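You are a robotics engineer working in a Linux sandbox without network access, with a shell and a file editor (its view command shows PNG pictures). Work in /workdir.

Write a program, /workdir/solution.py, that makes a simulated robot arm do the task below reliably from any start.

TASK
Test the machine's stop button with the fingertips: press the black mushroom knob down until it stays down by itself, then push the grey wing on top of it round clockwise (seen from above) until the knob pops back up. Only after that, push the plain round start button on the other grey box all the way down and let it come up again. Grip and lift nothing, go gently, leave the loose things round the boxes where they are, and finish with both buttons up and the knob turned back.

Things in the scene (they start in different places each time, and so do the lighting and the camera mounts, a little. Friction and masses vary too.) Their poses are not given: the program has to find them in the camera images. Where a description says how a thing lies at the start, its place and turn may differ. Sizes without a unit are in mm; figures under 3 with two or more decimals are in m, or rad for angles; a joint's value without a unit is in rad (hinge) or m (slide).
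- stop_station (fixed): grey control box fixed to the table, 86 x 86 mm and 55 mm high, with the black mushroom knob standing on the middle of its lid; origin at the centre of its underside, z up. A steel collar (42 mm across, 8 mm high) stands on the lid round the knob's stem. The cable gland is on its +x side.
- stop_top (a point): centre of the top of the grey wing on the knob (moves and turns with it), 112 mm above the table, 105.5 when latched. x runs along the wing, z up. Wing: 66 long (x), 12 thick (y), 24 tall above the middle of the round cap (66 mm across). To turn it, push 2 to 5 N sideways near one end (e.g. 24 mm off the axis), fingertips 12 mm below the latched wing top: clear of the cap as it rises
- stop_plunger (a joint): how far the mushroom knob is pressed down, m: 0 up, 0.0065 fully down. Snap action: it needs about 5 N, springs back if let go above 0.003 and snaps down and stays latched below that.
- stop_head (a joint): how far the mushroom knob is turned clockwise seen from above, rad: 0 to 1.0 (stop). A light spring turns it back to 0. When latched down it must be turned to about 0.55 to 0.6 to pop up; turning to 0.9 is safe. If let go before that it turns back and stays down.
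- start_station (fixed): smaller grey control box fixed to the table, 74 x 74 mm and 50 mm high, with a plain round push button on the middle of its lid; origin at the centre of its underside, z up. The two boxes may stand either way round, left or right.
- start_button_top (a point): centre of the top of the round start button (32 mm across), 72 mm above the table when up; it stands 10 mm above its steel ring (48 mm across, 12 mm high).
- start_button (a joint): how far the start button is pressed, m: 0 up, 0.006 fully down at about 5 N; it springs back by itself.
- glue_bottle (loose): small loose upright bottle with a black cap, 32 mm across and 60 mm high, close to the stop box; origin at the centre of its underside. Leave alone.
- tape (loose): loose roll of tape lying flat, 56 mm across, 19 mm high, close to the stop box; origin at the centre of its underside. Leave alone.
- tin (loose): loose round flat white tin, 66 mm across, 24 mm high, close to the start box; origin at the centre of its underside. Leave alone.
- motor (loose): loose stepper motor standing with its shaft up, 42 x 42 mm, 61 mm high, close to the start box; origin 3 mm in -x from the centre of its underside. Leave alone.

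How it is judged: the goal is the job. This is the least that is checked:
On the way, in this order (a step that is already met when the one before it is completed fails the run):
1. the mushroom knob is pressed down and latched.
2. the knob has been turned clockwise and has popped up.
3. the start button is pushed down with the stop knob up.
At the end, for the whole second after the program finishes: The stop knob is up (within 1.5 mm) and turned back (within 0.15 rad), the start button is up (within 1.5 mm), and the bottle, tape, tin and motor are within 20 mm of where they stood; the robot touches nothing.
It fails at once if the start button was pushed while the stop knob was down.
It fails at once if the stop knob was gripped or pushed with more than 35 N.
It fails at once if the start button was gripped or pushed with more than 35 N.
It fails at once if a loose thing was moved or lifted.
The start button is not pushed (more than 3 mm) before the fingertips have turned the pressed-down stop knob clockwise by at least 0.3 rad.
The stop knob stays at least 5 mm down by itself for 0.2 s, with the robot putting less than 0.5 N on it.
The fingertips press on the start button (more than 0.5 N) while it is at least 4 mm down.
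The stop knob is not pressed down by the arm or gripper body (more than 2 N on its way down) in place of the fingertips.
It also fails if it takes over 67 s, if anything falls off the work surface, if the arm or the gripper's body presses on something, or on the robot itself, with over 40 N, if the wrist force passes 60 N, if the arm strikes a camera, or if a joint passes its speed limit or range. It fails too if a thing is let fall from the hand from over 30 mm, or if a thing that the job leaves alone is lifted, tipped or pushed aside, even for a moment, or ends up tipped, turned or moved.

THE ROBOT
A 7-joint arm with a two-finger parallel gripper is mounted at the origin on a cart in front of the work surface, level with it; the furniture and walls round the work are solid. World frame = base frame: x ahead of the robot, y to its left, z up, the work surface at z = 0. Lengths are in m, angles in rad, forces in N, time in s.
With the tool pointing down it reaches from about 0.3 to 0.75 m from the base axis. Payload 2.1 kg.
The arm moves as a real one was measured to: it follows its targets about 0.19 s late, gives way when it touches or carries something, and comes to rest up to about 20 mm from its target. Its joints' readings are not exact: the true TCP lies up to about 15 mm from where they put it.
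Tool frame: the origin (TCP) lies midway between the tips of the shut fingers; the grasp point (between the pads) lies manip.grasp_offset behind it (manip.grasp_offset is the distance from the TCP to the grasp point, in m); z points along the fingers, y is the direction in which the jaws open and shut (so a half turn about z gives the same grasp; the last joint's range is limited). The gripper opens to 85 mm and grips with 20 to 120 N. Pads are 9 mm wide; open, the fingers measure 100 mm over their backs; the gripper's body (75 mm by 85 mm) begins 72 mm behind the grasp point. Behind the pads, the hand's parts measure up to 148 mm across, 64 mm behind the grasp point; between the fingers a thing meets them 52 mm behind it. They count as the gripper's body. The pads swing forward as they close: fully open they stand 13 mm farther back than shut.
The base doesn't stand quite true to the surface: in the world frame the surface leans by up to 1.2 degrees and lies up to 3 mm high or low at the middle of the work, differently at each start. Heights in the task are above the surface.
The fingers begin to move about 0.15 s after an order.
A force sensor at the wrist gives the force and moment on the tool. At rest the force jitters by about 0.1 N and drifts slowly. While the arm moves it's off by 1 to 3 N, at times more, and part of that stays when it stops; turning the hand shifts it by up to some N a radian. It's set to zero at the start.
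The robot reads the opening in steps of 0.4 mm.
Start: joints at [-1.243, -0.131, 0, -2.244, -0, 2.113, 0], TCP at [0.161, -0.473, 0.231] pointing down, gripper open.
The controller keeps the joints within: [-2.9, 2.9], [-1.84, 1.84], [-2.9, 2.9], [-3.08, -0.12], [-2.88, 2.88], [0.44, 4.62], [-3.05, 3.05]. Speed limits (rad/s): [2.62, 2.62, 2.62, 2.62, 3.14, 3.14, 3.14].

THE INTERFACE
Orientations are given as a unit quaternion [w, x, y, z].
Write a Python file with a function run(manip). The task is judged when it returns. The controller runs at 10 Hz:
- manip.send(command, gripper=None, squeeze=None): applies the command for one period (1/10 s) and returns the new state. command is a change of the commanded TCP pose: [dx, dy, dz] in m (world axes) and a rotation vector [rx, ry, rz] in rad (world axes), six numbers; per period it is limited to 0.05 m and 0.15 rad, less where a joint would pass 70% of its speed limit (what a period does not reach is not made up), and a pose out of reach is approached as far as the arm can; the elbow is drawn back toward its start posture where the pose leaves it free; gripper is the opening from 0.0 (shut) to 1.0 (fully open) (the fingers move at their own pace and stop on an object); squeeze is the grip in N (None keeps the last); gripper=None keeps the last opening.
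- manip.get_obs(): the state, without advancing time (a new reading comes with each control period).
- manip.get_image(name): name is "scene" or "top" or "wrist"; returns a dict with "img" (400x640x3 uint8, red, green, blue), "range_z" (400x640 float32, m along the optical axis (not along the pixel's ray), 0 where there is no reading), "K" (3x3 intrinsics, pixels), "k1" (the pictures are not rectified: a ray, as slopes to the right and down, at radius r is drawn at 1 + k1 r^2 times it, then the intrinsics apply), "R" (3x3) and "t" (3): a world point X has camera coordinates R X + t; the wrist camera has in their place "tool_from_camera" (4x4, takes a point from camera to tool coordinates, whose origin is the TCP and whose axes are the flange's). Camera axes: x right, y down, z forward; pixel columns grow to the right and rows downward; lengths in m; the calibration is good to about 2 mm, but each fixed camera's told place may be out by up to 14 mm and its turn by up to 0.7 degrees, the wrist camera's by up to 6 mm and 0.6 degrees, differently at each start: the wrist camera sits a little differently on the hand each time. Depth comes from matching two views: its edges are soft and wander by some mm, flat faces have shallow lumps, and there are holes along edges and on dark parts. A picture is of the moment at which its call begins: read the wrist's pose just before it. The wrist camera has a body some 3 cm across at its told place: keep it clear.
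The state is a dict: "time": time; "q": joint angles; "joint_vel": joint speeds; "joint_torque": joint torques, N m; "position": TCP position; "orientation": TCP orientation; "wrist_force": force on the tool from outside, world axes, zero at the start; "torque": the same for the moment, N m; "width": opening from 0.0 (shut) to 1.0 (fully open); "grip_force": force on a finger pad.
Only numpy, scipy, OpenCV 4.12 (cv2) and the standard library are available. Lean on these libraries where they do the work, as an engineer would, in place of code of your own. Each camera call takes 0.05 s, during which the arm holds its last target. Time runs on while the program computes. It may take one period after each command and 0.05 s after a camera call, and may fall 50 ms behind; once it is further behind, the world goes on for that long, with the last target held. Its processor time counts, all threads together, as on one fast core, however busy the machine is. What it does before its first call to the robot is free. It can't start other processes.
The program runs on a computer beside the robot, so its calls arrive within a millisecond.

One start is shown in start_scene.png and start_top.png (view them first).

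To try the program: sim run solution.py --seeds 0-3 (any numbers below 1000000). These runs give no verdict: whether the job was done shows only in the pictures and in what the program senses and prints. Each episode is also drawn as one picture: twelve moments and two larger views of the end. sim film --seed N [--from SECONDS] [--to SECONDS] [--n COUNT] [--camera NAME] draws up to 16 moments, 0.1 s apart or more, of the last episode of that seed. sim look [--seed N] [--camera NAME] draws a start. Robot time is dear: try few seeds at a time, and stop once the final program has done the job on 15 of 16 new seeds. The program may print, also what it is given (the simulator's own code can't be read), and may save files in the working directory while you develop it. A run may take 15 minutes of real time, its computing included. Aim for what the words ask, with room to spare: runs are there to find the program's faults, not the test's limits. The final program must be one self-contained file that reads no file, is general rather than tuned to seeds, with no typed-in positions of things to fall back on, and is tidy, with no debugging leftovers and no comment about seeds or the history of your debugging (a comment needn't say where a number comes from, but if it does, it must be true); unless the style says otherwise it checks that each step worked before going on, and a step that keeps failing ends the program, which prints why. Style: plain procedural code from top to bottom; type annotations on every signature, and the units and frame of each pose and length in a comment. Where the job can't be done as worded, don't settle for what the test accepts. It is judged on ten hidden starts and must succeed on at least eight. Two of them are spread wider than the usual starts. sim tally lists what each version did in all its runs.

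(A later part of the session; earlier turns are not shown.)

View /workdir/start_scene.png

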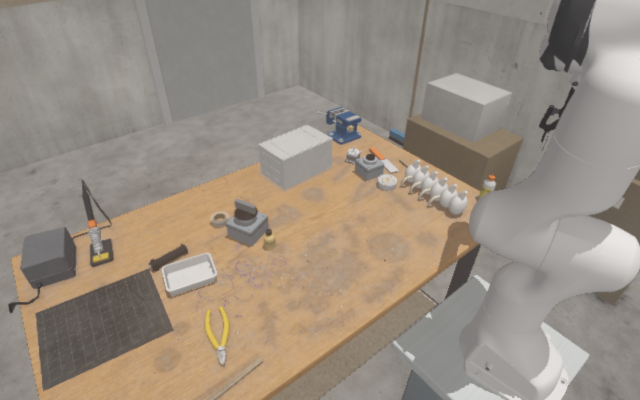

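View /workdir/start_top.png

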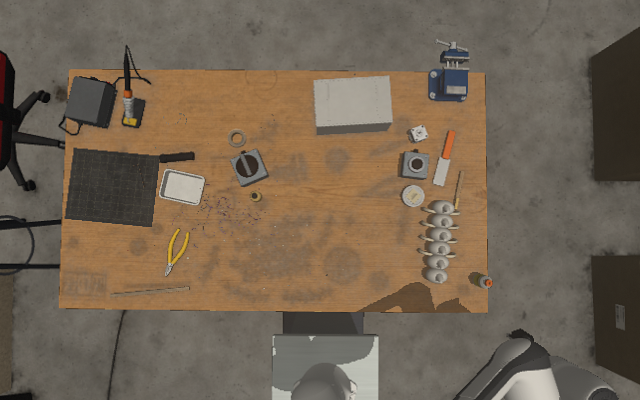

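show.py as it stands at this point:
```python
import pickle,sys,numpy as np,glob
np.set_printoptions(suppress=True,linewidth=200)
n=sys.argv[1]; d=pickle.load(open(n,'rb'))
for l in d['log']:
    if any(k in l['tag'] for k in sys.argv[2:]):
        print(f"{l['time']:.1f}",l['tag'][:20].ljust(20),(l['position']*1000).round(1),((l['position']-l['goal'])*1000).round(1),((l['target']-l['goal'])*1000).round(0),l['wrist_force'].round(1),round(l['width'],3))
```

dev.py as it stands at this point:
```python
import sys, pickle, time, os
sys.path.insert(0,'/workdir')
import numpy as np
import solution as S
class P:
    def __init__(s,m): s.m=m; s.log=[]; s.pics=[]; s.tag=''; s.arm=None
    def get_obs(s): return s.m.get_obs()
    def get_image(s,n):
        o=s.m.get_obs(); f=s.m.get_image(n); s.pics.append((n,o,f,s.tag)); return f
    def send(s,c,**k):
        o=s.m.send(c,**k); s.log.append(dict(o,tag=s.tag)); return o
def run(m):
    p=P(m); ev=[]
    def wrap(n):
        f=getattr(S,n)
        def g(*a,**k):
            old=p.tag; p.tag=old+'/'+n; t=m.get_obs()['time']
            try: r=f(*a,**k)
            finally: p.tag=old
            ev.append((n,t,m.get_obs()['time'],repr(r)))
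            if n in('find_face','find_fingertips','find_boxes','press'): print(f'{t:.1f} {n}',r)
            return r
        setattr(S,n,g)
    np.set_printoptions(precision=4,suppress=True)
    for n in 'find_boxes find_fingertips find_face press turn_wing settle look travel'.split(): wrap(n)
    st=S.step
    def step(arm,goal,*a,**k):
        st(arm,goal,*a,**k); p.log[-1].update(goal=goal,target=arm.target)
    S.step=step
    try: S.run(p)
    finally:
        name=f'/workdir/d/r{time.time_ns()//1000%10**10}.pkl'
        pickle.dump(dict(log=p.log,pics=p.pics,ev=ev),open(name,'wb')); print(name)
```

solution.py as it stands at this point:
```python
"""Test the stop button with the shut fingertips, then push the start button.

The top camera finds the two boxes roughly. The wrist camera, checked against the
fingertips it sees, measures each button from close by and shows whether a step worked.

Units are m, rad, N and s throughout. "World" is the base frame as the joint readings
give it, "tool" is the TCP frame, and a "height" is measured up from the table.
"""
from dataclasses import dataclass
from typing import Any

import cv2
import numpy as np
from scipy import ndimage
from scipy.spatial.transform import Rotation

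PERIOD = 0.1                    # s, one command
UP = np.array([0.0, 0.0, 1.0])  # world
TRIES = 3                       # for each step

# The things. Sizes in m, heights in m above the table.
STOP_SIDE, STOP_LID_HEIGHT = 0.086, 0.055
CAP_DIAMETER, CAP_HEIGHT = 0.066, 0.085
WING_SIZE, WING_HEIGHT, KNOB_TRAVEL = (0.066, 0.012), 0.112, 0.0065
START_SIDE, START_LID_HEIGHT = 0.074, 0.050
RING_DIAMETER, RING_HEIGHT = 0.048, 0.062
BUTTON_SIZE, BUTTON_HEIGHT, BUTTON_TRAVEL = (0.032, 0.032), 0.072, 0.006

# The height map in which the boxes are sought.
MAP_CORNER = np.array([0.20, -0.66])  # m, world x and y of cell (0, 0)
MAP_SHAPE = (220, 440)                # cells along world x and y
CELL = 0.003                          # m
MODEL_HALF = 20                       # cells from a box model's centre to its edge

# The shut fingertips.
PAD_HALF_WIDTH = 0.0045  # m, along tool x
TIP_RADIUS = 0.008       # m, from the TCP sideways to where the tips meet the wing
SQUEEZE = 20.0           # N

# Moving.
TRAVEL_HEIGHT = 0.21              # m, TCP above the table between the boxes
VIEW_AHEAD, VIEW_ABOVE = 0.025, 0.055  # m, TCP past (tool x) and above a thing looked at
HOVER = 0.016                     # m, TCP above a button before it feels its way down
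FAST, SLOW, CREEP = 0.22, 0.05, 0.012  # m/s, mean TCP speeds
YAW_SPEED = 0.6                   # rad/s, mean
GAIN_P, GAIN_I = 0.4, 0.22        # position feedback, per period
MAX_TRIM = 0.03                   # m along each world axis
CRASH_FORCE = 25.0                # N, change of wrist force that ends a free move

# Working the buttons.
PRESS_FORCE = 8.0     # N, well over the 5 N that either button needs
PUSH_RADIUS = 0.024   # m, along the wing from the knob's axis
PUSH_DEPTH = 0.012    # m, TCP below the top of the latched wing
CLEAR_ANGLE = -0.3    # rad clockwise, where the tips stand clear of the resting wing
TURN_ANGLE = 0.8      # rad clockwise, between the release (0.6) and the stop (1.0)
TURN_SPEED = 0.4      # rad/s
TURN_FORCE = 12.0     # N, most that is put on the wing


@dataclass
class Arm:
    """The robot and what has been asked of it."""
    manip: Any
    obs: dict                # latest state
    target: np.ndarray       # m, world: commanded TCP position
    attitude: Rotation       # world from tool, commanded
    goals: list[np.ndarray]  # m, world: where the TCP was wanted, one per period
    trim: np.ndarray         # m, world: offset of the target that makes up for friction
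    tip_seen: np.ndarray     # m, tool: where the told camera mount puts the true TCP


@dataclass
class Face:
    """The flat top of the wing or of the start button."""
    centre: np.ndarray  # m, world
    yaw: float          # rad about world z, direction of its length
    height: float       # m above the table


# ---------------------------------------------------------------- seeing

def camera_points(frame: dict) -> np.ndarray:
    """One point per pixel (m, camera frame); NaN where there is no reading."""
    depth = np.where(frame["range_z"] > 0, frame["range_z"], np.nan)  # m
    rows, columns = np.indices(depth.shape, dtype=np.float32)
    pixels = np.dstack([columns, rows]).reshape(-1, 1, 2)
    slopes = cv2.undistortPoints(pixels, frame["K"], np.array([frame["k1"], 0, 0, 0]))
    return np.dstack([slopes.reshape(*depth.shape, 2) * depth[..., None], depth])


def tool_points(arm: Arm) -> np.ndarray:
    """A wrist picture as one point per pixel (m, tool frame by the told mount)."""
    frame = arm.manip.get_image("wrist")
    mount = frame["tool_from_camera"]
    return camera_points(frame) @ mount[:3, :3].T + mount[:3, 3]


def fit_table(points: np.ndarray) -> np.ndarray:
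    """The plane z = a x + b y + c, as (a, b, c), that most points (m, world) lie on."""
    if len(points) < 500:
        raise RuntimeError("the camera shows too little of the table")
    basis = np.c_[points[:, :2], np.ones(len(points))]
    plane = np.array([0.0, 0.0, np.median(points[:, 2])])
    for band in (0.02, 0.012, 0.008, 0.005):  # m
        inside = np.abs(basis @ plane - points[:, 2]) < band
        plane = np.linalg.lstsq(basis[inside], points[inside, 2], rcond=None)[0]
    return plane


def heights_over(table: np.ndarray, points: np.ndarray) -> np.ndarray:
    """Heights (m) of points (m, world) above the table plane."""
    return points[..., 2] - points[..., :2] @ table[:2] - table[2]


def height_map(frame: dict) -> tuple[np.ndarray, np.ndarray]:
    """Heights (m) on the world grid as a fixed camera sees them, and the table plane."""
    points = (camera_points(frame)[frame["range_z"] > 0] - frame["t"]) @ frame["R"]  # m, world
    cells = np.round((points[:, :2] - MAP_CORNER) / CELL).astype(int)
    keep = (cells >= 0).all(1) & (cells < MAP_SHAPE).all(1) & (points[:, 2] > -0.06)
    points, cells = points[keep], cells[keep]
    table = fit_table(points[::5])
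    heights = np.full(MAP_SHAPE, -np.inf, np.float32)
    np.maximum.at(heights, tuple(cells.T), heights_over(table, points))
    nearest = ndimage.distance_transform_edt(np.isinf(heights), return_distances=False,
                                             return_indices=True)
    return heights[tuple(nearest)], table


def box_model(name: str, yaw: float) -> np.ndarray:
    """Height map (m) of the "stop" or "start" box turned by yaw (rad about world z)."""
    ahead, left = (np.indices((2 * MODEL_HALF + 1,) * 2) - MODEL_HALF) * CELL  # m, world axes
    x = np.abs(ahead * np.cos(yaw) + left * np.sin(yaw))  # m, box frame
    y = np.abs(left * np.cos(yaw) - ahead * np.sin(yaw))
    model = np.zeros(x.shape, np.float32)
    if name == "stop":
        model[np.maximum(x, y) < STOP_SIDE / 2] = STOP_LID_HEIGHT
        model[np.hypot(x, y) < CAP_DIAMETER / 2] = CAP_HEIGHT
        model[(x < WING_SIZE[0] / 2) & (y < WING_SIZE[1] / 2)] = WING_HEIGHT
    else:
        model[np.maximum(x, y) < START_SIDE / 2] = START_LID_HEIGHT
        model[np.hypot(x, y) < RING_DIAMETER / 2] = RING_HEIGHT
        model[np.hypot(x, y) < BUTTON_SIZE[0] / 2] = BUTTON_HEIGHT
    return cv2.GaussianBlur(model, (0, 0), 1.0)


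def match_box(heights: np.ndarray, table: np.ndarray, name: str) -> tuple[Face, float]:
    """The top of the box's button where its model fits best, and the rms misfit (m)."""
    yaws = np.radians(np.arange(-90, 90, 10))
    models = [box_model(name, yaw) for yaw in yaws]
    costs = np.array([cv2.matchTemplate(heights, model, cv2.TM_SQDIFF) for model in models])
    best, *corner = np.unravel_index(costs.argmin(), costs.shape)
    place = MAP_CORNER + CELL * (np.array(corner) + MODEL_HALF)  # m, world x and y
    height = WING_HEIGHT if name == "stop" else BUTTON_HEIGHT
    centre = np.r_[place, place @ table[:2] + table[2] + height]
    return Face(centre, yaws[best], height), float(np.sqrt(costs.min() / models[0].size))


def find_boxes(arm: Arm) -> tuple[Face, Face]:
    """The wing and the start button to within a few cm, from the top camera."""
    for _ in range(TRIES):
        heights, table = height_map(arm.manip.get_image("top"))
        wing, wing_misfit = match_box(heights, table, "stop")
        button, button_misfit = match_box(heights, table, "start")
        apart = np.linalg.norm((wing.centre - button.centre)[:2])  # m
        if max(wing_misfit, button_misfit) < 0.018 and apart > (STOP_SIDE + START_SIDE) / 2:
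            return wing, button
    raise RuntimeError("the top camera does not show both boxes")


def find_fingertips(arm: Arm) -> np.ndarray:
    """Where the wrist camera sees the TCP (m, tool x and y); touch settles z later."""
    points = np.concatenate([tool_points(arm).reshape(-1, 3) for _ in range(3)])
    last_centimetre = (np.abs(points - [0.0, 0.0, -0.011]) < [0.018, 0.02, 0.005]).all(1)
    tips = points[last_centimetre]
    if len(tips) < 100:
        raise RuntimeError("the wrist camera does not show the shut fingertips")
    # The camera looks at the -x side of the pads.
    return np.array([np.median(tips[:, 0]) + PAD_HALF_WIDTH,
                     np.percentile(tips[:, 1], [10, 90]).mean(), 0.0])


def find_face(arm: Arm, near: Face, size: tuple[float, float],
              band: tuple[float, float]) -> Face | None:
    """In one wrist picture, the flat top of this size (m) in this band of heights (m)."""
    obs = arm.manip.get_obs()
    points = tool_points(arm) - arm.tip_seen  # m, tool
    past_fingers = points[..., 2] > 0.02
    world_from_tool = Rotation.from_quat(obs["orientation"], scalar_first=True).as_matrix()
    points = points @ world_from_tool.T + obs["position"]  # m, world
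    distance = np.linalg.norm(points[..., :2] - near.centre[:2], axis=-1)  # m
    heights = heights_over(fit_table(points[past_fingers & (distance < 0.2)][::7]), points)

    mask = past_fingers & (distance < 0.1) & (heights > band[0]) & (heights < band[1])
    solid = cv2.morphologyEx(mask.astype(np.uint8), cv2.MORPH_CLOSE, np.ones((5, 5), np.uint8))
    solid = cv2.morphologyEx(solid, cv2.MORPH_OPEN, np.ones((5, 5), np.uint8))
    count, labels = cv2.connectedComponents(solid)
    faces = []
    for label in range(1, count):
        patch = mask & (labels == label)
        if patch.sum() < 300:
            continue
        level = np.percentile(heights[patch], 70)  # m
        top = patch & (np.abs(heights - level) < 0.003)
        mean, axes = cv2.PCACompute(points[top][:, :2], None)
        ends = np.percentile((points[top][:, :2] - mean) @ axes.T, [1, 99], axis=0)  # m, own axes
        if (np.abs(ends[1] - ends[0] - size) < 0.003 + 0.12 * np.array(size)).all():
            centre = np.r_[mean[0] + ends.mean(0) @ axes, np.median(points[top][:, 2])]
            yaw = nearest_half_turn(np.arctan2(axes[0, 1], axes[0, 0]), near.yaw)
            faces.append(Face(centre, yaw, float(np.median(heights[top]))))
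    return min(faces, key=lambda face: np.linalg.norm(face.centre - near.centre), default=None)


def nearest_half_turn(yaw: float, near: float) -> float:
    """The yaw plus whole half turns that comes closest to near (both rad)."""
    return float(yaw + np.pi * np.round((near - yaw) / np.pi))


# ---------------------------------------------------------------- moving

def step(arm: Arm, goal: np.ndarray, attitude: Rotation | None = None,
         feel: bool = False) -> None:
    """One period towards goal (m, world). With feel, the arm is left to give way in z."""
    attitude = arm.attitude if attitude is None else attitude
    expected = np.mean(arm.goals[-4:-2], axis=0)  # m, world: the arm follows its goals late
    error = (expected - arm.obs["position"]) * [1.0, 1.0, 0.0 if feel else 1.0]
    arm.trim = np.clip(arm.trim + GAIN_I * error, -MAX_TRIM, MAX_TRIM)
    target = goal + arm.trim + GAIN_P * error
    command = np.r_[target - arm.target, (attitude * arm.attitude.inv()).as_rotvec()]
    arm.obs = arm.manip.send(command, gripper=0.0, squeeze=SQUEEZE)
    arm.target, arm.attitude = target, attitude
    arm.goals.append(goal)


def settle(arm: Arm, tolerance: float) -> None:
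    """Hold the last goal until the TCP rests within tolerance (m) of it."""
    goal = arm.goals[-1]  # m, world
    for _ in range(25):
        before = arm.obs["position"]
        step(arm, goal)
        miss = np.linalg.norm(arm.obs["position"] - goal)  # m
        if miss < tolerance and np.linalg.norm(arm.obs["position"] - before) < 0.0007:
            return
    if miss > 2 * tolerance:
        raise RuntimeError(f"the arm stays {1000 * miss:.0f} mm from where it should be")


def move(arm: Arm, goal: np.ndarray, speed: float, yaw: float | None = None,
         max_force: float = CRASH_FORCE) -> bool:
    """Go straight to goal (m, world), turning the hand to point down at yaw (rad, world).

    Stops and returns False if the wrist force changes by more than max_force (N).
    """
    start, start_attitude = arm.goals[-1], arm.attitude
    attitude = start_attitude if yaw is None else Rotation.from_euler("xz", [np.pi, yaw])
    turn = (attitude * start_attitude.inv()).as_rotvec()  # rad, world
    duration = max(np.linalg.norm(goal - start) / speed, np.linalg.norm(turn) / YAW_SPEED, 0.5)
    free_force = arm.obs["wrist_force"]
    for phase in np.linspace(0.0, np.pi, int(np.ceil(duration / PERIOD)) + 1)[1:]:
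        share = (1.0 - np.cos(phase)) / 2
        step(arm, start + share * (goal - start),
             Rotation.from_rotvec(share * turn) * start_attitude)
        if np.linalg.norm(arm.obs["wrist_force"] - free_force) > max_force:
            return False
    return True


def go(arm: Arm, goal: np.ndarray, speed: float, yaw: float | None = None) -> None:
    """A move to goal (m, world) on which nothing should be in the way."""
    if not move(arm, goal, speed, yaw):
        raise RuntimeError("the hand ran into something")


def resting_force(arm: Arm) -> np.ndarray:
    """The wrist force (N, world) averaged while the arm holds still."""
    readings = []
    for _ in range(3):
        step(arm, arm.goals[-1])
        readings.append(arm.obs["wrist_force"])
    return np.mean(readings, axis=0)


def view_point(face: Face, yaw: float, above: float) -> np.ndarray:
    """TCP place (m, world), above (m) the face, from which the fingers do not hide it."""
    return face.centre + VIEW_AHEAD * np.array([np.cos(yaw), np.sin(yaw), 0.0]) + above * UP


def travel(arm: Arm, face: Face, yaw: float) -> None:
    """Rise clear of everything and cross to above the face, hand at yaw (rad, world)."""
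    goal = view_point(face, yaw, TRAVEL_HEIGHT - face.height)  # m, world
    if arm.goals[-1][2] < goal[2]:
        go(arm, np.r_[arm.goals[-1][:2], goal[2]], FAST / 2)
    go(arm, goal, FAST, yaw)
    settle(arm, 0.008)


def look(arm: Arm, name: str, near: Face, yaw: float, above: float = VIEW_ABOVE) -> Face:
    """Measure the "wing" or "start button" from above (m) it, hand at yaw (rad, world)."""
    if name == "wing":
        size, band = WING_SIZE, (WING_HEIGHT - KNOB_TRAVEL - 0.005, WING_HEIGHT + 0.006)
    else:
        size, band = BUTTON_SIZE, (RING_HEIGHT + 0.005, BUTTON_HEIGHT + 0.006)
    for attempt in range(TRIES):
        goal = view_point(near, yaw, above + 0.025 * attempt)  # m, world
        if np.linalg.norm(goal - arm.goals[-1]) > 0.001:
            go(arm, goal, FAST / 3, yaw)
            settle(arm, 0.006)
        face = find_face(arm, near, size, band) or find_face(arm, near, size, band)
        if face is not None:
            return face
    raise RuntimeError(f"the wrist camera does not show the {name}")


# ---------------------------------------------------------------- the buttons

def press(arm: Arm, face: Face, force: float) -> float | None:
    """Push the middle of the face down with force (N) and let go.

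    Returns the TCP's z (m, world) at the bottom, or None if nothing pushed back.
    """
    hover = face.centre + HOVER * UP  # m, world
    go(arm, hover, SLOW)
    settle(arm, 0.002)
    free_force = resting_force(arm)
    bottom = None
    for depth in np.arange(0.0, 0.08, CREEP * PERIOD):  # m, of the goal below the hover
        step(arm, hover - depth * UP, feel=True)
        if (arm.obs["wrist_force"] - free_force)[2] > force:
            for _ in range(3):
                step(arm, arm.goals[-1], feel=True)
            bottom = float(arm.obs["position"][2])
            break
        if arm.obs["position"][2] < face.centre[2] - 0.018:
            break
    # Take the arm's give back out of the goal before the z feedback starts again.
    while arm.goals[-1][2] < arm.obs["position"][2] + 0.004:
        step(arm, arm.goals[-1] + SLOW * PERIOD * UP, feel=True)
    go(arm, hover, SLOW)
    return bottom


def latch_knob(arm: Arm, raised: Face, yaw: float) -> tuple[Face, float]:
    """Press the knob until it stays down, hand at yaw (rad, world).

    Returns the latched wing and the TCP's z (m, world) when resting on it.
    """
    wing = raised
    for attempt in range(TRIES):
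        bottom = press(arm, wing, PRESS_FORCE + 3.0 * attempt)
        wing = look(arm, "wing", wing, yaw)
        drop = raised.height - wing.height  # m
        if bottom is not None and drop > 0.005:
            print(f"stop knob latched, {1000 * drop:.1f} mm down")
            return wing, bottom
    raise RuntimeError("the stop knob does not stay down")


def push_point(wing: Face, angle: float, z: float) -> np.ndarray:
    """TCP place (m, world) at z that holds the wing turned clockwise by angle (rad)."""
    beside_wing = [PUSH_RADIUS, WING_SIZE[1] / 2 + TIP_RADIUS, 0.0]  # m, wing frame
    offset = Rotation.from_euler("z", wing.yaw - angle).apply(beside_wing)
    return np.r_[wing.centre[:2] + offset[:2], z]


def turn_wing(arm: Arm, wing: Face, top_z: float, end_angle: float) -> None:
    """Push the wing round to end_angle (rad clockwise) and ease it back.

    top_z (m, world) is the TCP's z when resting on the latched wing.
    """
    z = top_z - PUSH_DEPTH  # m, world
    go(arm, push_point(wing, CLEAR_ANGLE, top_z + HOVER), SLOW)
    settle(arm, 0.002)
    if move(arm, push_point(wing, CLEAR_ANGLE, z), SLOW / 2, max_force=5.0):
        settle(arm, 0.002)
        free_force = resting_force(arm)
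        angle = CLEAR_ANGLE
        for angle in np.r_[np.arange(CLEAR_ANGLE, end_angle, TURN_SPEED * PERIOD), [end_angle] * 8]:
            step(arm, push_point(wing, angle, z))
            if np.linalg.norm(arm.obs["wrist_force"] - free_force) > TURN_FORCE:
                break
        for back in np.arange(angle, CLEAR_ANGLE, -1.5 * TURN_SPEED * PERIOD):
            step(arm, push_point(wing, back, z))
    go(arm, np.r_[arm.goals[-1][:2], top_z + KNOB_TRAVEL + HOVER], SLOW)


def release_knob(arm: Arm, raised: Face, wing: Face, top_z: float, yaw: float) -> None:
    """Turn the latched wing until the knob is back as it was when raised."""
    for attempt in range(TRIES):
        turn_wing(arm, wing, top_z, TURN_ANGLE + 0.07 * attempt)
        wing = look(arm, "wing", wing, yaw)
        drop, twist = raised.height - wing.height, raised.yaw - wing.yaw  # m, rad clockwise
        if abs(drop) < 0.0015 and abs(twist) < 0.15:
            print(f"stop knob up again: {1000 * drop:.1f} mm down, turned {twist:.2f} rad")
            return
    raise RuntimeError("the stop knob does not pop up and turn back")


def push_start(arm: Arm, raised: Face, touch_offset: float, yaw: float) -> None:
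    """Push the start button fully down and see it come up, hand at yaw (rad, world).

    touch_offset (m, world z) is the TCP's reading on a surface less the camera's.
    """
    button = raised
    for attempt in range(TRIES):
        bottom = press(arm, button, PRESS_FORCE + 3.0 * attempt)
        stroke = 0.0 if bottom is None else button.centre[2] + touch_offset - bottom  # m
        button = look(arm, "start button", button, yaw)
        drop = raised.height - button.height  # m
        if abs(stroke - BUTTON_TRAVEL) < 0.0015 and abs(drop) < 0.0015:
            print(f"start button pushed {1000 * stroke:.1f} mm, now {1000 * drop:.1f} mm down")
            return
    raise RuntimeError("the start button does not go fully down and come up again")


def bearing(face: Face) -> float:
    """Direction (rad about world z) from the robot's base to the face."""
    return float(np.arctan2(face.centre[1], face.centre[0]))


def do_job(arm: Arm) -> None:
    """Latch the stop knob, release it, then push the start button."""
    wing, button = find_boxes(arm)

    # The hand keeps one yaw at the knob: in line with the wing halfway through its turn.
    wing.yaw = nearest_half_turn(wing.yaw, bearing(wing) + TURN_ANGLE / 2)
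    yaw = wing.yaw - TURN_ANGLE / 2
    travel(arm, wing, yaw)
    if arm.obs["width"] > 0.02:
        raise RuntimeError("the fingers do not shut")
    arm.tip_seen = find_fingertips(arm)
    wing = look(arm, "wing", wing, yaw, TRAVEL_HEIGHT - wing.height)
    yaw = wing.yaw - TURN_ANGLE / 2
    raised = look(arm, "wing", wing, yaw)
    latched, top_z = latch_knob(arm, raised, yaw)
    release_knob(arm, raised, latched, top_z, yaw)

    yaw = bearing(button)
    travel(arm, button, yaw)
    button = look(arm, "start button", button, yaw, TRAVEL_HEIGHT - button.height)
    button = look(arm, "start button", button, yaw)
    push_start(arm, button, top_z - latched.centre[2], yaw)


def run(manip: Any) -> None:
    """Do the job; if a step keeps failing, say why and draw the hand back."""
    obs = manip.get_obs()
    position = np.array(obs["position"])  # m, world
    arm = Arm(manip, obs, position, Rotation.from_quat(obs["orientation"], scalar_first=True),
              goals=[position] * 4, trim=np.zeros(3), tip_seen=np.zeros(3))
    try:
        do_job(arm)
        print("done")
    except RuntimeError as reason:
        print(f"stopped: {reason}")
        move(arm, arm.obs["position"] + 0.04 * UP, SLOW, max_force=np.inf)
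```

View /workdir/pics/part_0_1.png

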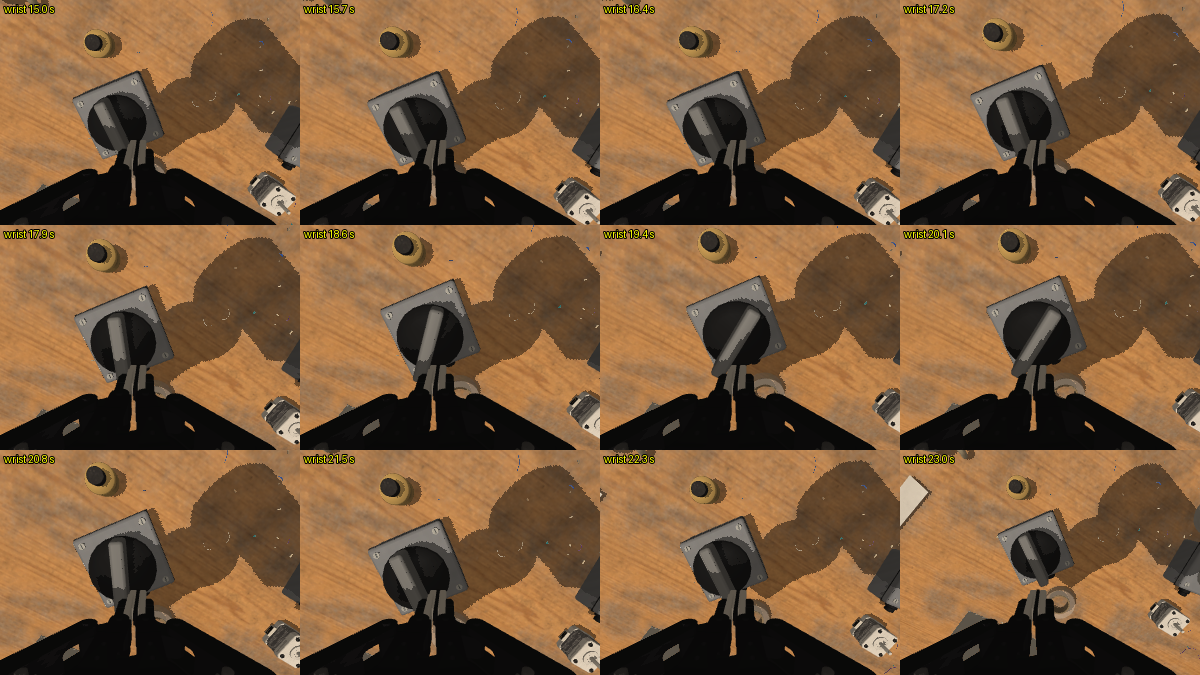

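```bash
cd /workdir; python3 - <<'E'
s=open('solution.py').read()
def rep(a,b):
    global s
    assert s.count(a)==1,a
    s=s.replace(a,b)
# yaw as a scalar
rep("    attitude: Rotation       # world from tool, commanded\n","    yaw: float               # rad about world z: commanded tool x, the hand pointing down\n")
rep('''def step(arm: Arm, goal: np.ndarray, attitude: Rotation | None = None,
         feel: bool = False) -> None:
    """One period towards goal (m, world). With feel, the arm is left to give way in z."""
    attitude = arm.attitude if attitude is None else attitude
''','''def step(arm: Arm, goal: np.ndarray, turn: float = 0.0, feel: bool = False) -> None:
    """One period towards goal (m, world), turning the hand by turn (rad about world z).

    Feedback makes up for the joints' friction; with feel, the arm gives way in z.
    """
''')
rep('''    command = np.r_[target - arm.target, (attitude * arm.attitude.inv()).as_rotvec()]
    arm.obs = arm.manip.send(command, gripper=0.0, squeeze=SQUEEZE)
    arm.target, arm.attitude = target, attitude
''','''    arm.obs = arm.manip.send(np.r_[target - arm.target, turn * UP], gripper=0.0, squeeze=SQUEEZE)
    arm.target, arm.yaw = target, arm.yaw + turn
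''')
rep('''    start, start_attitude = arm.goals[-1], arm.attitude
    attitude = start_attitude if yaw is None else Rotation.from_euler("xz", [np.pi, yaw])
    turn = (attitude * start_attitude.inv()).as_rotvec()  # rad, world
    duration = max(np.linalg.norm(goal - start) / speed, np.linalg.norm(turn) / YAW_SPEED, 0.5)
''','''    start, start_yaw = arm.goals[-1], arm.yaw  # m, rad, world
    turn = 0.0 if yaw is None else yaw - start_yaw
    duration = max(np.linalg.norm(goal - start) / speed, abs(turn) / YAW_SPEED, 0.5)
''')
rep('''        step(arm, start + share * (goal - start),
             Rotation.from_rotvec(share * turn) * start_attitude)
''','''        step(arm, start + share * (goal - start), start_yaw + share * turn - arm.yaw)
''')
rep('''    arm = Arm(manip, obs, position, Rotation.from_quat(obs["orientation"], scalar_first=True),
              goals=[position] * 4, trim=np.zeros(3), tip_seen=np.zeros(3))
''','''    yaw = Rotation.from_quat(obs["orientation"], scalar_first=True).as_euler("xyz")[2]
    arm = Arm(manip, obs, position, yaw, goals=[position] * 4, trim=np.zeros(3),
              tip_seen=np.zeros(3))
''')
# masked template
rep('''def box_model(name: str, yaw: float) -> np.ndarray:
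    """Height map (m) of the "stop" or "start" box turned by yaw (rad about world z)."""
''','''def box_model(name: str, yaw: float) -> tuple[np.ndarray, np.ndarray]:
    """Height map (m) of the "stop" or "start" box turned by yaw (rad about world z).

    Also returns a mask of the box and the strip of bare table round it.
    """
''')
rep('''    return cv2.GaussianBlur(model, (0, 0), 1.0)
''','''    mask = ndimage.distance_transform_edt(model == 0) * CELL <= BARE_STRIP
    return cv2.GaussianBlur(model, (0, 0), 1.0), mask.astype(np.float32)
''')
rep('''    models = [box_model(name, yaw) for yaw in yaws]
    costs = np.array([cv2.matchTemplate(heights, model, cv2.TM_SQDIFF) for model in models])
''','''    costs = np.array([cv2.matchTemplate(heights, model, cv2.TM_SQDIFF, mask=mask) / mask.sum()
                      for model, mask in (box_model(name, yaw) for yaw in yaws)])
''')
rep("float(np.sqrt(costs.min() / models[0].size))","float(np.sqrt(costs.min()))")
rep('''MODEL_HALF = 20                       # cells from a box model's centre to its edge
''','''MODEL_HALF = 25                       # cells from a box model's centre to its edge
BARE_STRIP = 0.016                    # m of table round a box that count in the match
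''')
# gentle press
rep('''    bottom = None
    for depth in np.arange(0.0, 0.08, CREEP * PERIOD):  # m, of the goal below the hover
        step(arm, hover - depth * UP, feel=True)
        if (arm.obs["wrist_force"] - free_force)[2] > force:
            for _ in range(3):
                step(arm, arm.goals[-1], feel=True)
            bottom = float(arm.obs["position"][2])
            break
        if arm.obs["position"][2] < face.centre[2] - 0.018:
            break
''','''    touch, bottom = None, None  # m, world z of the TCP
    while arm.obs["position"][2] > face.centre[2] - 0.018 and arm.goals[-1][2] > hover[2] - 0.07:
        # Slowest within the stroke, so that the arm does not lunge when the knob snaps.
        in_stroke = touch is not None and arm.obs["position"][2] > touch - 0.004
        step(arm, arm.goals[-1] - (STROKE if in_stroke else CREEP) * PERIOD * UP, feel=True)
        load = (arm.obs["wrist_force"] - free_force)[2]  # N
        if touch is None and load > TOUCH_FORCE:
            touch = arm.obs["position"][2]
        if load > force:
            for _ in range(3):
                step(arm, arm.goals[-1], feel=True)
            bottom = float(arm.obs["position"][2])
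            break
''')
rep('''FAST, SLOW, CREEP = 0.22, 0.05, 0.012  # m/s, mean TCP speeds
''','''FAST, SLOW = 0.22, 0.05           # m/s, mean TCP speeds in free air
CREEP, STROKE = 0.012, 0.004      # m/s, feeling for a button and pushing it
REACH = 0.76                      # m from the base axis, farthest place to look from
''')
rep('''PRESS_FORCE = 8.0 ''','''TOUCH_FORCE = 2.5     # N
PRESS_FORCE = 8.0 ''')
rep('''    return face.centre + VIEW_AHEAD * np.array([np.cos(yaw), np.sin(yaw), 0.0]) + above * UP
''','''    point = face.centre + VIEW_AHEAD * np.array([np.cos(yaw), np.sin(yaw), 0.0]) + above * UP
    point[:2] *= min(1.0, REACH / np.linalg.norm(point[:2]))
    return point
''')
open('solution.py','w').write(s)
d=open('dev.py').read()
d=d.replace("        st(arm,goal,*a,**k); p.log[-1].update(goal=goal,target=arm.target)\n","""        st(arm,goal,*a,**k); p.log[-1].update(goal=goal,target=arm.target)
        if p.tag=='/turn_wing' and np.allclose(arm.goals[-1],arm.goals[-8],atol=1e-7) and not np.allclose(arm.goals[-1],arm.goals[-9],atol=1e-7) and p.log[-8]['tag']=='/turn_wing': p.get_image('wrist')
""")
open('dev.py','w').write(d)
E
cat > cm.py <<'E'
import glob,pickle,numpy as np,cv2,time,solution as S
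fr=[(n,pickle.load(open(n,'rb'))['top']) for n in sorted(glob.glob('d/s*.pkl'))]+[(n,pickle.load(open(n,'rb'))['pics'][0][2]) for n in sorted(glob.glob('d/r*.pkl'))]
for n,f in fr:
    t=time.process_time();H,tb=S.height_map(f); out=[]
    for k in('stop','start'):
        F,m=S.match_box(H,tb,k)
        H2=H.copy(); i,j=np.round((F.centre[:2]-S.MAP_CORNER)/S.CELL).astype(int); H2[i-20:i+21,j-20:j+21]=0
        F2,m2=S.match_box(H2,tb,k); out.append(f'{k} {F.centre[:2].round(3)} {F.yaw:.2f} {m:.4f} | {m2:.4f} {F2.centre[:2].round(2)}')
    print(n,*out,round(time.process_time()-t,2))
E
python3 cm.py; sim run dev.py --seeds 2-4
```

```text
d/s0.pkl stop [0.68  0.165] -0.52 0.0101 | 0.0202 [ 0.57 -0.02] start [ 0.572 -0.018] 0.70 0.0090 | 0.0187 [ 0.35 -0.32] 1.69
d/s1.pkl stop [ 0.605 -0.237] 0.17 0.0094 | 0.0223 [0.45 0.17] start [0.449 0.168] -1.57 0.0077 | 0.0200 [ 0.52 -0.36] 1.58
d/s2.pkl stop [0.614 0.168] -0.52 0.0117 | 0.0240 [ 0.49 -0.04] start [ 0.491 -0.036] -0.17 0.0074 | 0.0218 [ 0.53 -0.34] 1.59
d/s3.pkl stop [ 0.584 -0.123] 0.87 0.0110 | 0.0213 [0.48 0.13] start [0.479 0.132] -1.40 0.0081 | 0.0193 [ 0.51 -0.33] 1.66
d/r7186278151.pkl stop [ 0.584 -0.123] 0.87 0.0110 | 0.0213 [0.48 0.13] start [0.479 0.132] -1.40 0.0081 | 0.0193 [ 0.51 -0.33] 1.64
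seed 2: ran (39.56 s, 0.11 s of it while the program computed)
  peaks (forces smoothed over 0.04 s; joint_speed as a share of its limit): {'wrist_N': 9.98, 'joint_speed': 0.36}
  printed:
    0.0 find_boxes (Face(centre=array([0.614, 0.168, 0.12 ]), yaw=np.float64(-0.5235987755982988), height=0.112), Face(centre=array([ 0.491 , -0.036 ,  0.0752]), yaw=np.float64(-0.17453292519943295), height=0.072))
    4.4 find_fingertips [ 0.0049 -0.0005  0.    ]
    4.5 find_face Face(centre=array([0.6093, 0.1573, 0.1185]), yaw=-0.5249995581675664, height=0.11157183872566367)
    5.7 find_face Face(centre=array([0.6082, 0.1585, 0.1187]), yaw=-0.5398860186544788, height=0.11170268963105137)
    5.7 press 0.11324871992065208
    14.4 find_face Face(centre=array([0.6083, 0.1589, 0.1126]), yaw=-0.5327244872633287, height=0.1051212022081523)
    stop knob latched, 6.6 mm down
    25.6 find_face Face(centre=array([0.6076, 0.1593, 0.119 ]), yaw=-0.5317365630067685, height=0.11160329973912017)
    stop knob up again: 0.1 mm down, turned -0.01 rad
    28.5 find_face Face(centre=array([ 0.4863, -0.0459,  0.0751]), yaw=1.219065430992755, height=0.07172863280864128)
    30.1 find_face Face(centre=array([ 0.4862, -0.0433,  0.0748]), yaw=-0.2773971008918694, height=0.07175491772710181)
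    30.1 press 0.06927016921285567
    38.2 find_face Face(centre=array([ 0.4858, -0.0435,  0.0749]), yaw=-0.44926812384451154, height=0.07173148404354783)
    start button pushed 6.2 mm, now 0.0 mm down
    done
    /workdir/d/r7426278684.pkl
seed 3: ran (38.33 s, 0.13 s of it while the program computed)
  peaks (forces smoothed over 0.04 s; joint_speed as a share of its limit): {'wrist_N': 10.66, 'joint_speed': 0.24}
  printed:
    0.0 find_boxes (Face(centre=array([ 0.605 , -0.237 ,  0.1197]), yaw=np.float64(0.17453292519943295), height=0.112), Face(centre=array([0.449 , 0.168 , 0.0762]), yaw=np.float64(-1.5707963267948966), height=0.072))
    3.5 find_fingertips [0.0008 0.0003 0.    ]
    3.6 find_face Face(centre=array([ 0.6033, -0.2402,  0.1175]), yaw=0.1486566489215201, height=0.11178101111767919)
    4.8 find_face Face(centre=array([ 0.6032, -0.2389,  0.1176]), yaw=0.14339572490095748, height=0.11178596206439162)
    4.8 press 0.10942898995545722
    13.0 find_face Face(centre=array([ 0.6032, -0.2386,  0.1113]), yaw=0.15086455578278624, height=0.10520469960735576)
    stop knob latched, 6.6 mm down
    23.8 find_face Face(centre=array([ 0.6031, -0.238 ,  0.1179]), yaw=0.15806350324963755, height=0.11182037594518066)
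    stop knob up again: -0.0 mm down, turned -0.01 rad
    27.2 find_face Face(centre=array([0.4598, 0.1715, 0.0754]), yaw=-1.5030448727077919, height=0.07191615451847581)
    28.8 find_face Face(centre=array([0.4575, 0.1744, 0.0755]), yaw=-1.7374385987945633, height=0.07205972615448375)
    28.9 press 0.06754191441759186
    37.0 find_face Face(centre=array([0.4569, 0.1751, 0.0757]), yaw=-1.9409702952042103, height=0.0720535502551008)
    start button pushed 6.2 mm, now 0.0 mm down
    done
    /workdir/d/r7422916871.pkl
seed 4: ran (41.93 s, 0.17 s of it while the program computed)
  peaks (forces smoothed over 0.04 s; joint_speed as a share of its limit): {'wrist_N': 9.56, 'joint_speed': 0.25}
  printed:
    0.0 find_boxes (Face(centre=array([0.587 , 0.18  , 0.1052]), yaw=np.float64(0.0), height=0.112), Face(centre=array([ 0.65  , -0.192 ,  0.0645]), yaw=np.float64(-0.5235987755982988), height=0.072))
    4.3 find_fingertips [-0.0002  0.0011  0.    ]
    4.5 find_face Face(centre=array([0.6018, 0.1681, 0.1132]), yaw=-0.1013601068399194, height=0.11256010722484473)
    5.7 find_face Face(centre=array([0.6015, 0.1683, 0.1133]), yaw=-0.08100970911934398, height=0.11261596440541663)
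    5.8 press 0.11368683171934721
    14.5 find_face Face(centre=array([0.6015, 0.1687, 0.1071]), yaw=-0.09181887705599225, height=0.10598594493189675)
    stop knob latched, 6.6 mm down
    25.6 find_face Face(centre=array([0.6013, 0.1689, 0.1137]), yaw=-0.08890573768040869, height=0.11262811889574798)
    stop knob up again: -0.0 mm down, turned 0.01 rad
    28.8 find_face Face(centre=array([ 0.666 , -0.2079,  0.0753]), yaw=-0.01722318422023749, height=0.07226437304837177)
    30.4 find_face Face(centre=array([ 0.6652, -0.2073,  0.0751]), yaw=0.5659051604269191, height=0.0722719721060488)
    30.5 press 0.07558389924194478
    40.6 find_face Face(centre=array([ 0.6656, -0.2063,  0.0752]), yaw=-0.70766974005052, height=0.07226068178076227)
    start button pushed 6.1 mm, now 0.0 mm down
    done
    /workdir/d/r7432026076.pkl
seed 2 drawn, picture: /workdir/pics/film_9_2.png
seed 3 drawn, picture: /workdir/pics/film_9_3.png
seed 4 drawn, picture: /workdir/pics/film_9_4.png
3 run
```

```bash
cd /workdir; cat > an.py <<'E'
import pickle,sys,numpy as np,solution as S,re
from numpy import array
from solution import Face
np.set_printoptions(suppress=True,linewidth=200,precision=1)
class M:
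    def get_obs(s):return s.o
    def get_image(s,n):return s.f
for n in sys.argv[1:]:
    d=pickle.load(open(n,'rb')); L=d['log']
    tip=eval([e for e in d['ev'] if e[0]=='find_fingertips'][0][3])
    faces=[eval(e[3]) for e in d['ev'] if e[0]=='find_face']
    w=[f for f in faces if f and .1<f.height<.108][0]
    print(n,'none:',sum(f is None for f in faces),'q7',min(l['q'][6] for l in L).round(2),max(l['q'][6] for l in L).round(2))
    for nm,o,f,tag in d['pics']:
        if tag=='/turn_wing':
            from scipy.spatial.transform import Rotation as R
            T=f['tool_from_camera'];P=S.camera_points(f)@T[:3,:3].T+T[:3,3]-tip
            W=P@R.from_quat(o['orientation'],scalar_first=True).as_matrix().T+o['position']
            m=(np.linalg.norm(W[...,:2]-w.centre[:2],axis=-1)<.035)&(W[...,2]>w.centre[2]-.003)&(W[...,2]<w.centre[2]+.01)&(P[...,0]<-.014)
            lv=np.percentile(W[m][:,2],70); m&=abs(W[...,2]-lv)<.002
            Q=W[m][:,:2];vt=np.linalg.svd(Q-Q.mean(0),full_matrices=False)[2]
            a=w.yaw-S.nearest_half_turn(np.arctan2(vt[0,1],vt[0,0]),w.yaw-.8)
            rel=R.from_euler('z',-(w.yaw-a)).apply(o['position']-w.centre)*1000
            print(f'  at hold: angle {a:.2f} risen {1000*(lv-w.centre[2]):.1f} tcp in wing frame',rel)
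    for e in d['ev']:
        if e[0] in('press','turn_wing'):
            seg=[l for l in L if e[1]<l['time']<=e[2]]; s=[l for l in seg if 'settle' in l['tag']][-1]
            F=np.array([l['wrist_force']-s['wrist_force'] for l in seg]); z=np.array([l['position'][2] for l in seg]); er=np.array([l['position']-l['goal'] for l in seg])
            c=F[:,2]>2.5
            if e[0]=='press': print(f'  press {e[2]-e[1]:.1f}s maxF {np.linalg.norm(F,axis=1).max():.1f} vmax {-(np.diff(z)[np.argmax(c&(np.arange(len(c))>seg.index(s) if False else np.array([l["time"]>s["time"] for l in seg]))):]).min()*1e4:.0f} mm/s  xy err',abs(er[c][:,:2]).max(0)*1000)
            else:
                k=np.array([l['time']>s['time'] for l in seg]);print(f'  turn {e[2]-e[1]:.1f}s maxF {np.linalg.norm(F,axis=1).max():.1f} z err min {er[k][:-8,2].min()*1000:.1f} max {er[k][:-8,2].max()*1000:.1f}')
    print('  settle',[round(e[2]-e[1],1) for e in d['ev'] if e[0]=='settle'])
E
python3 an.py d/r7426278684.pkl d/r7422916871.pkl d/r7432026076.pkl; python3 show.py d/r7422916871.pkl press | sed -n 36,72p
```

```text
d/r7426278684.pkl none: 0 q7 -0.0 1.22
  at hold: angle 0.00 risen -0.2 tcp in wing frame [ 18.9  21.4 -11.2]
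  at hold: angle 0.78 risen 6.5 tcp in wing frame [25.2 14.3 -9.7]
  press 7.6s maxF 10.0 vmax 29 mm/s  xy err [0.8 0.2]
  turn 9.9s maxF 3.1 z err min -2.5 max 1.9
  press 7.1s maxF 9.3 vmax 7 mm/s  xy err [2.  0.2]
  settle [0.6, 0.4, 0.7, 0.4, 0.7, 0.3, 0.6, 0.9, 0.3, 0.5, 0.3]
d/r7422916871.pkl none: 0 q7 -0.12 0.0
  at hold: angle 0.94 risen 6.9 tcp in wing frame [ 23.3  18.4 -12.6]
  press 6.8s maxF 11.2 vmax 29 mm/s  xy err [0.4 0.2]
  turn 9.7s maxF 4.7 z err min -3.0 max 1.7
  press 7.1s maxF 10.4 vmax 4 mm/s  xy err [0.8 0.4]
  settle [0.9, 0.4, 0.8, 0.7, 0.5, 0.2, 0.4, 0.7, 0.4, 0.5, 0.3]
d/r7432026076.pkl none: 0 q7 -0.01 0.8
  at hold: angle -0.03 risen 1.0 tcp in wing frame [20.5 20.6 -5.7]
  at hold: angle 0.69 risen 4.9 tcp in wing frame [28.5 14.3 -5.6]
  press 7.7s maxF 9.7 vmax 31 mm/s  xy err [1.7 0.5]
  turn 9.8s maxF 3.7 z err min -0.5 max 0.9
  press 9.1s maxF 9.2 vmax 4 mm/s  xy err [3.7 1. ]
  settle [0.5, 0.6, 0.7, 0.3, 0.7, 0.3, 0.7, 0.9, 0.5, 2.5, 0.3]
8.4 /press               [ 602.9 -238.8  123.4] [-0.3  0.1  7.8] [3. 1. 4.] [-1.1 -0.2  0.1] 0.0
8.5 /press               [ 603.1 -238.8  122.2] [-0.1  0.1  7.9] [3. 1. 4.] [-1.1  0.1 -0.3] 0.0
8.6 /press               [ 603.2 -238.9  121.1] [0.  0.  7.9] [3. 1. 4.] [-1.2  0.5 -0.3] 0.0
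8.7 /press               [ 603.3 -238.9  119.9] [ 0.1 -0.   7.9] [3. 1. 4.] [-1.2  0.4 -0.5] 0.0
8.8 /press               [ 603.3 -238.9  118.7] [ 0.1 -0.   7.9] [3. 1. 4.] [-1.5  0.5 -0. ] 0.0
8.9 /press               [ 603.2 -238.9  117.4] [ 0.1 -0.   7.9] [3. 1. 4.] [-1.   0.1 -0.2] 0.0
9.0 /press               [ 603.2 -238.9  116.2] [0.  0.  7.9] [3. 1. 4.] [-0.9  0.8  0.5] 0.0
9.1 /press               [ 603.4 -239.   116.1] [ 0.2 -0.1  9. ] [3. 1. 4.] [-2.1  0.7  2.3] -0.0
9.2 /press               [ 603.4 -239.   116.1] [ 0.2 -0.1 10.1] [3. 2. 4.] [-2.2  0.7  3.1] -0.0
9.3 /press               [ 603.4 -239.   116.1] [ 0.2 -0.1 10.5] [3. 2. 4.] [-2.3  0.6  3.2] -0.0
9.4 /press               [ 603.4 -239.   116.1] [ 0.2 -0.  10.9] [3. 2. 4.] [-2.4  0.8  3.3] -0.0
9.5 /press               [ 603.4 -239.   116.1] [ 0.2 -0.1 11.3] [3. 2. 4.] [-2.4  0.8  3.7] -0.0
9.6 /press               [ 603.4 -239.   116.1] [ 0.2 -0.1 11.7] [3. 2. 4.] [-2.5  0.8  3.9] -0.0
9.7 /press               [ 603.4 -239.   116. ] [ 0.2 -0.1 12.1] [3. 2. 4.] [-2.5  0.8  4.2] -0.0
9.8 /press               [ 603.4 -239.   116. ] [ 0.2 -0.1 12.5] [3. 2. 4.] [-2.6  0.7  4.4] -0.0
9.9 /press               [ 603.4 -239.   116. ] [ 0.3 -0.1 12.8] [2. 2. 4.] [-2.7  0.7  4.9] -0.0
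10.0 /press               [ 603.4 -239.   116. ] [ 0.3 -0.1 13.2] [2. 2. 4.] [-2.7  1.   4.7] -0.0
10.1 /press               [ 603.4 -239.   115.8] [ 0.2 -0.1 13.4] [2. 2. 4.] [-2.6  0.8  4.6] -0.0
10.2 /press               [ 603.3 -238.9  115.3] [ 0.2 -0.  13.3] [2. 2. 4.] [-2.   0.2  3.6] -0.0
10.3 /press               [ 603.2 -238.9  114.3] [ 0.1  0.  12.7] [2. 2. 4.] [-1.7 -0.   1.9] -0.0
10.4 /press               [ 603.  -238.7  112.1] [-0.2  0.2 10.9] [2. 2. 4.] [-2.1  0.  -0.5] 0.0
10.5 /press               [ 602.8 -238.7  109.2] [-0.4  0.2  9.2] [2. 2. 4.] [-2.2  0.5 11.2] 0.0
10.6 /press               [ 603.  -238.8  109.4] [-0.2  0.1  9.5] [3. 1. 4.] [-3.4  1.2  4.4] -0.0
10.7 /press               [ 603.  -238.8  109.4] [-0.2  0.1  9.5] [3. 1. 4.] [-3.2  1.2  4.4] 0.0
10.8 /press               [ 603.  -238.8  109.4] [-0.2  0.1  9.5] [3. 1. 4.] [-3.5  1.3  5. ] 0.0
10.9 /press               [ 603.  -238.8  109.4] [-0.2  0.1  4.5] [3. 1. 4.] [-3.3  1.1  5. ] 0.0
11.0 /press               [ 603.  -238.8  109.5] [-0.2  0.1 -0.5] [3. 1. 4.] [-3.4  1.2  3.6] -0.0
11.1 /press               [ 603.  -238.8  109.7] [-0.1  0.1 -5.3] [3. 1. 4.] [-2.6  1.   1.1] -0.0
11.2 /press               [ 603.2 -238.9  110. ] [-0.   0.  -6.7] [ 3.  1. -0.] [-1.4  0.3  0. ] 0.0
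11.3 /press               [ 603.3 -239.   110.3] [  0.1  -0.1 -11.1] [3. 1. 1.] [-1.3  0.3 -0.4] 0.0
11.4 /press               [ 603.6 -239.2  111.1] [  0.4  -0.3 -16.1] [3. 1. 4.] [-1.3  0.4 -0.5] 0.0
11.5 /press               [ 605.3 -239.9  114.5] [  2.1  -1.  -17.3] [2. 2. 6.] [-1.8  0.8 -0.7] 0.0
11.6 /press               [ 607.8 -240.9  120.6] [  4.6  -2.  -13. ] [1. 2. 7.] [-0.8 -0.4 -0.3] 0.0
29.0 /press               [483.2 180.5 132.8] [0.7 0.3 3.3] [ 3.  0. -1.] [-1.6 -0.1 -0. ] 0.0
29.1 /press               [483.2 180.3 132.2] [2.5 0.6 5.5] [ 3.  0. -1.] [-1.4 -0.2  0.2] 0.0
29.2 /press               [482.7 180.2 130.7] [4.8 1.1 8.2] [ 3.  0. -1.] [-1.8  0.1 -0.2] 0.0
29.3 /press               [481.1 179.8 127.6] [ 6.8  1.6 10.6] [ 3.  0. -1.] [-1.4 -0.1  0.9] 0.0
```

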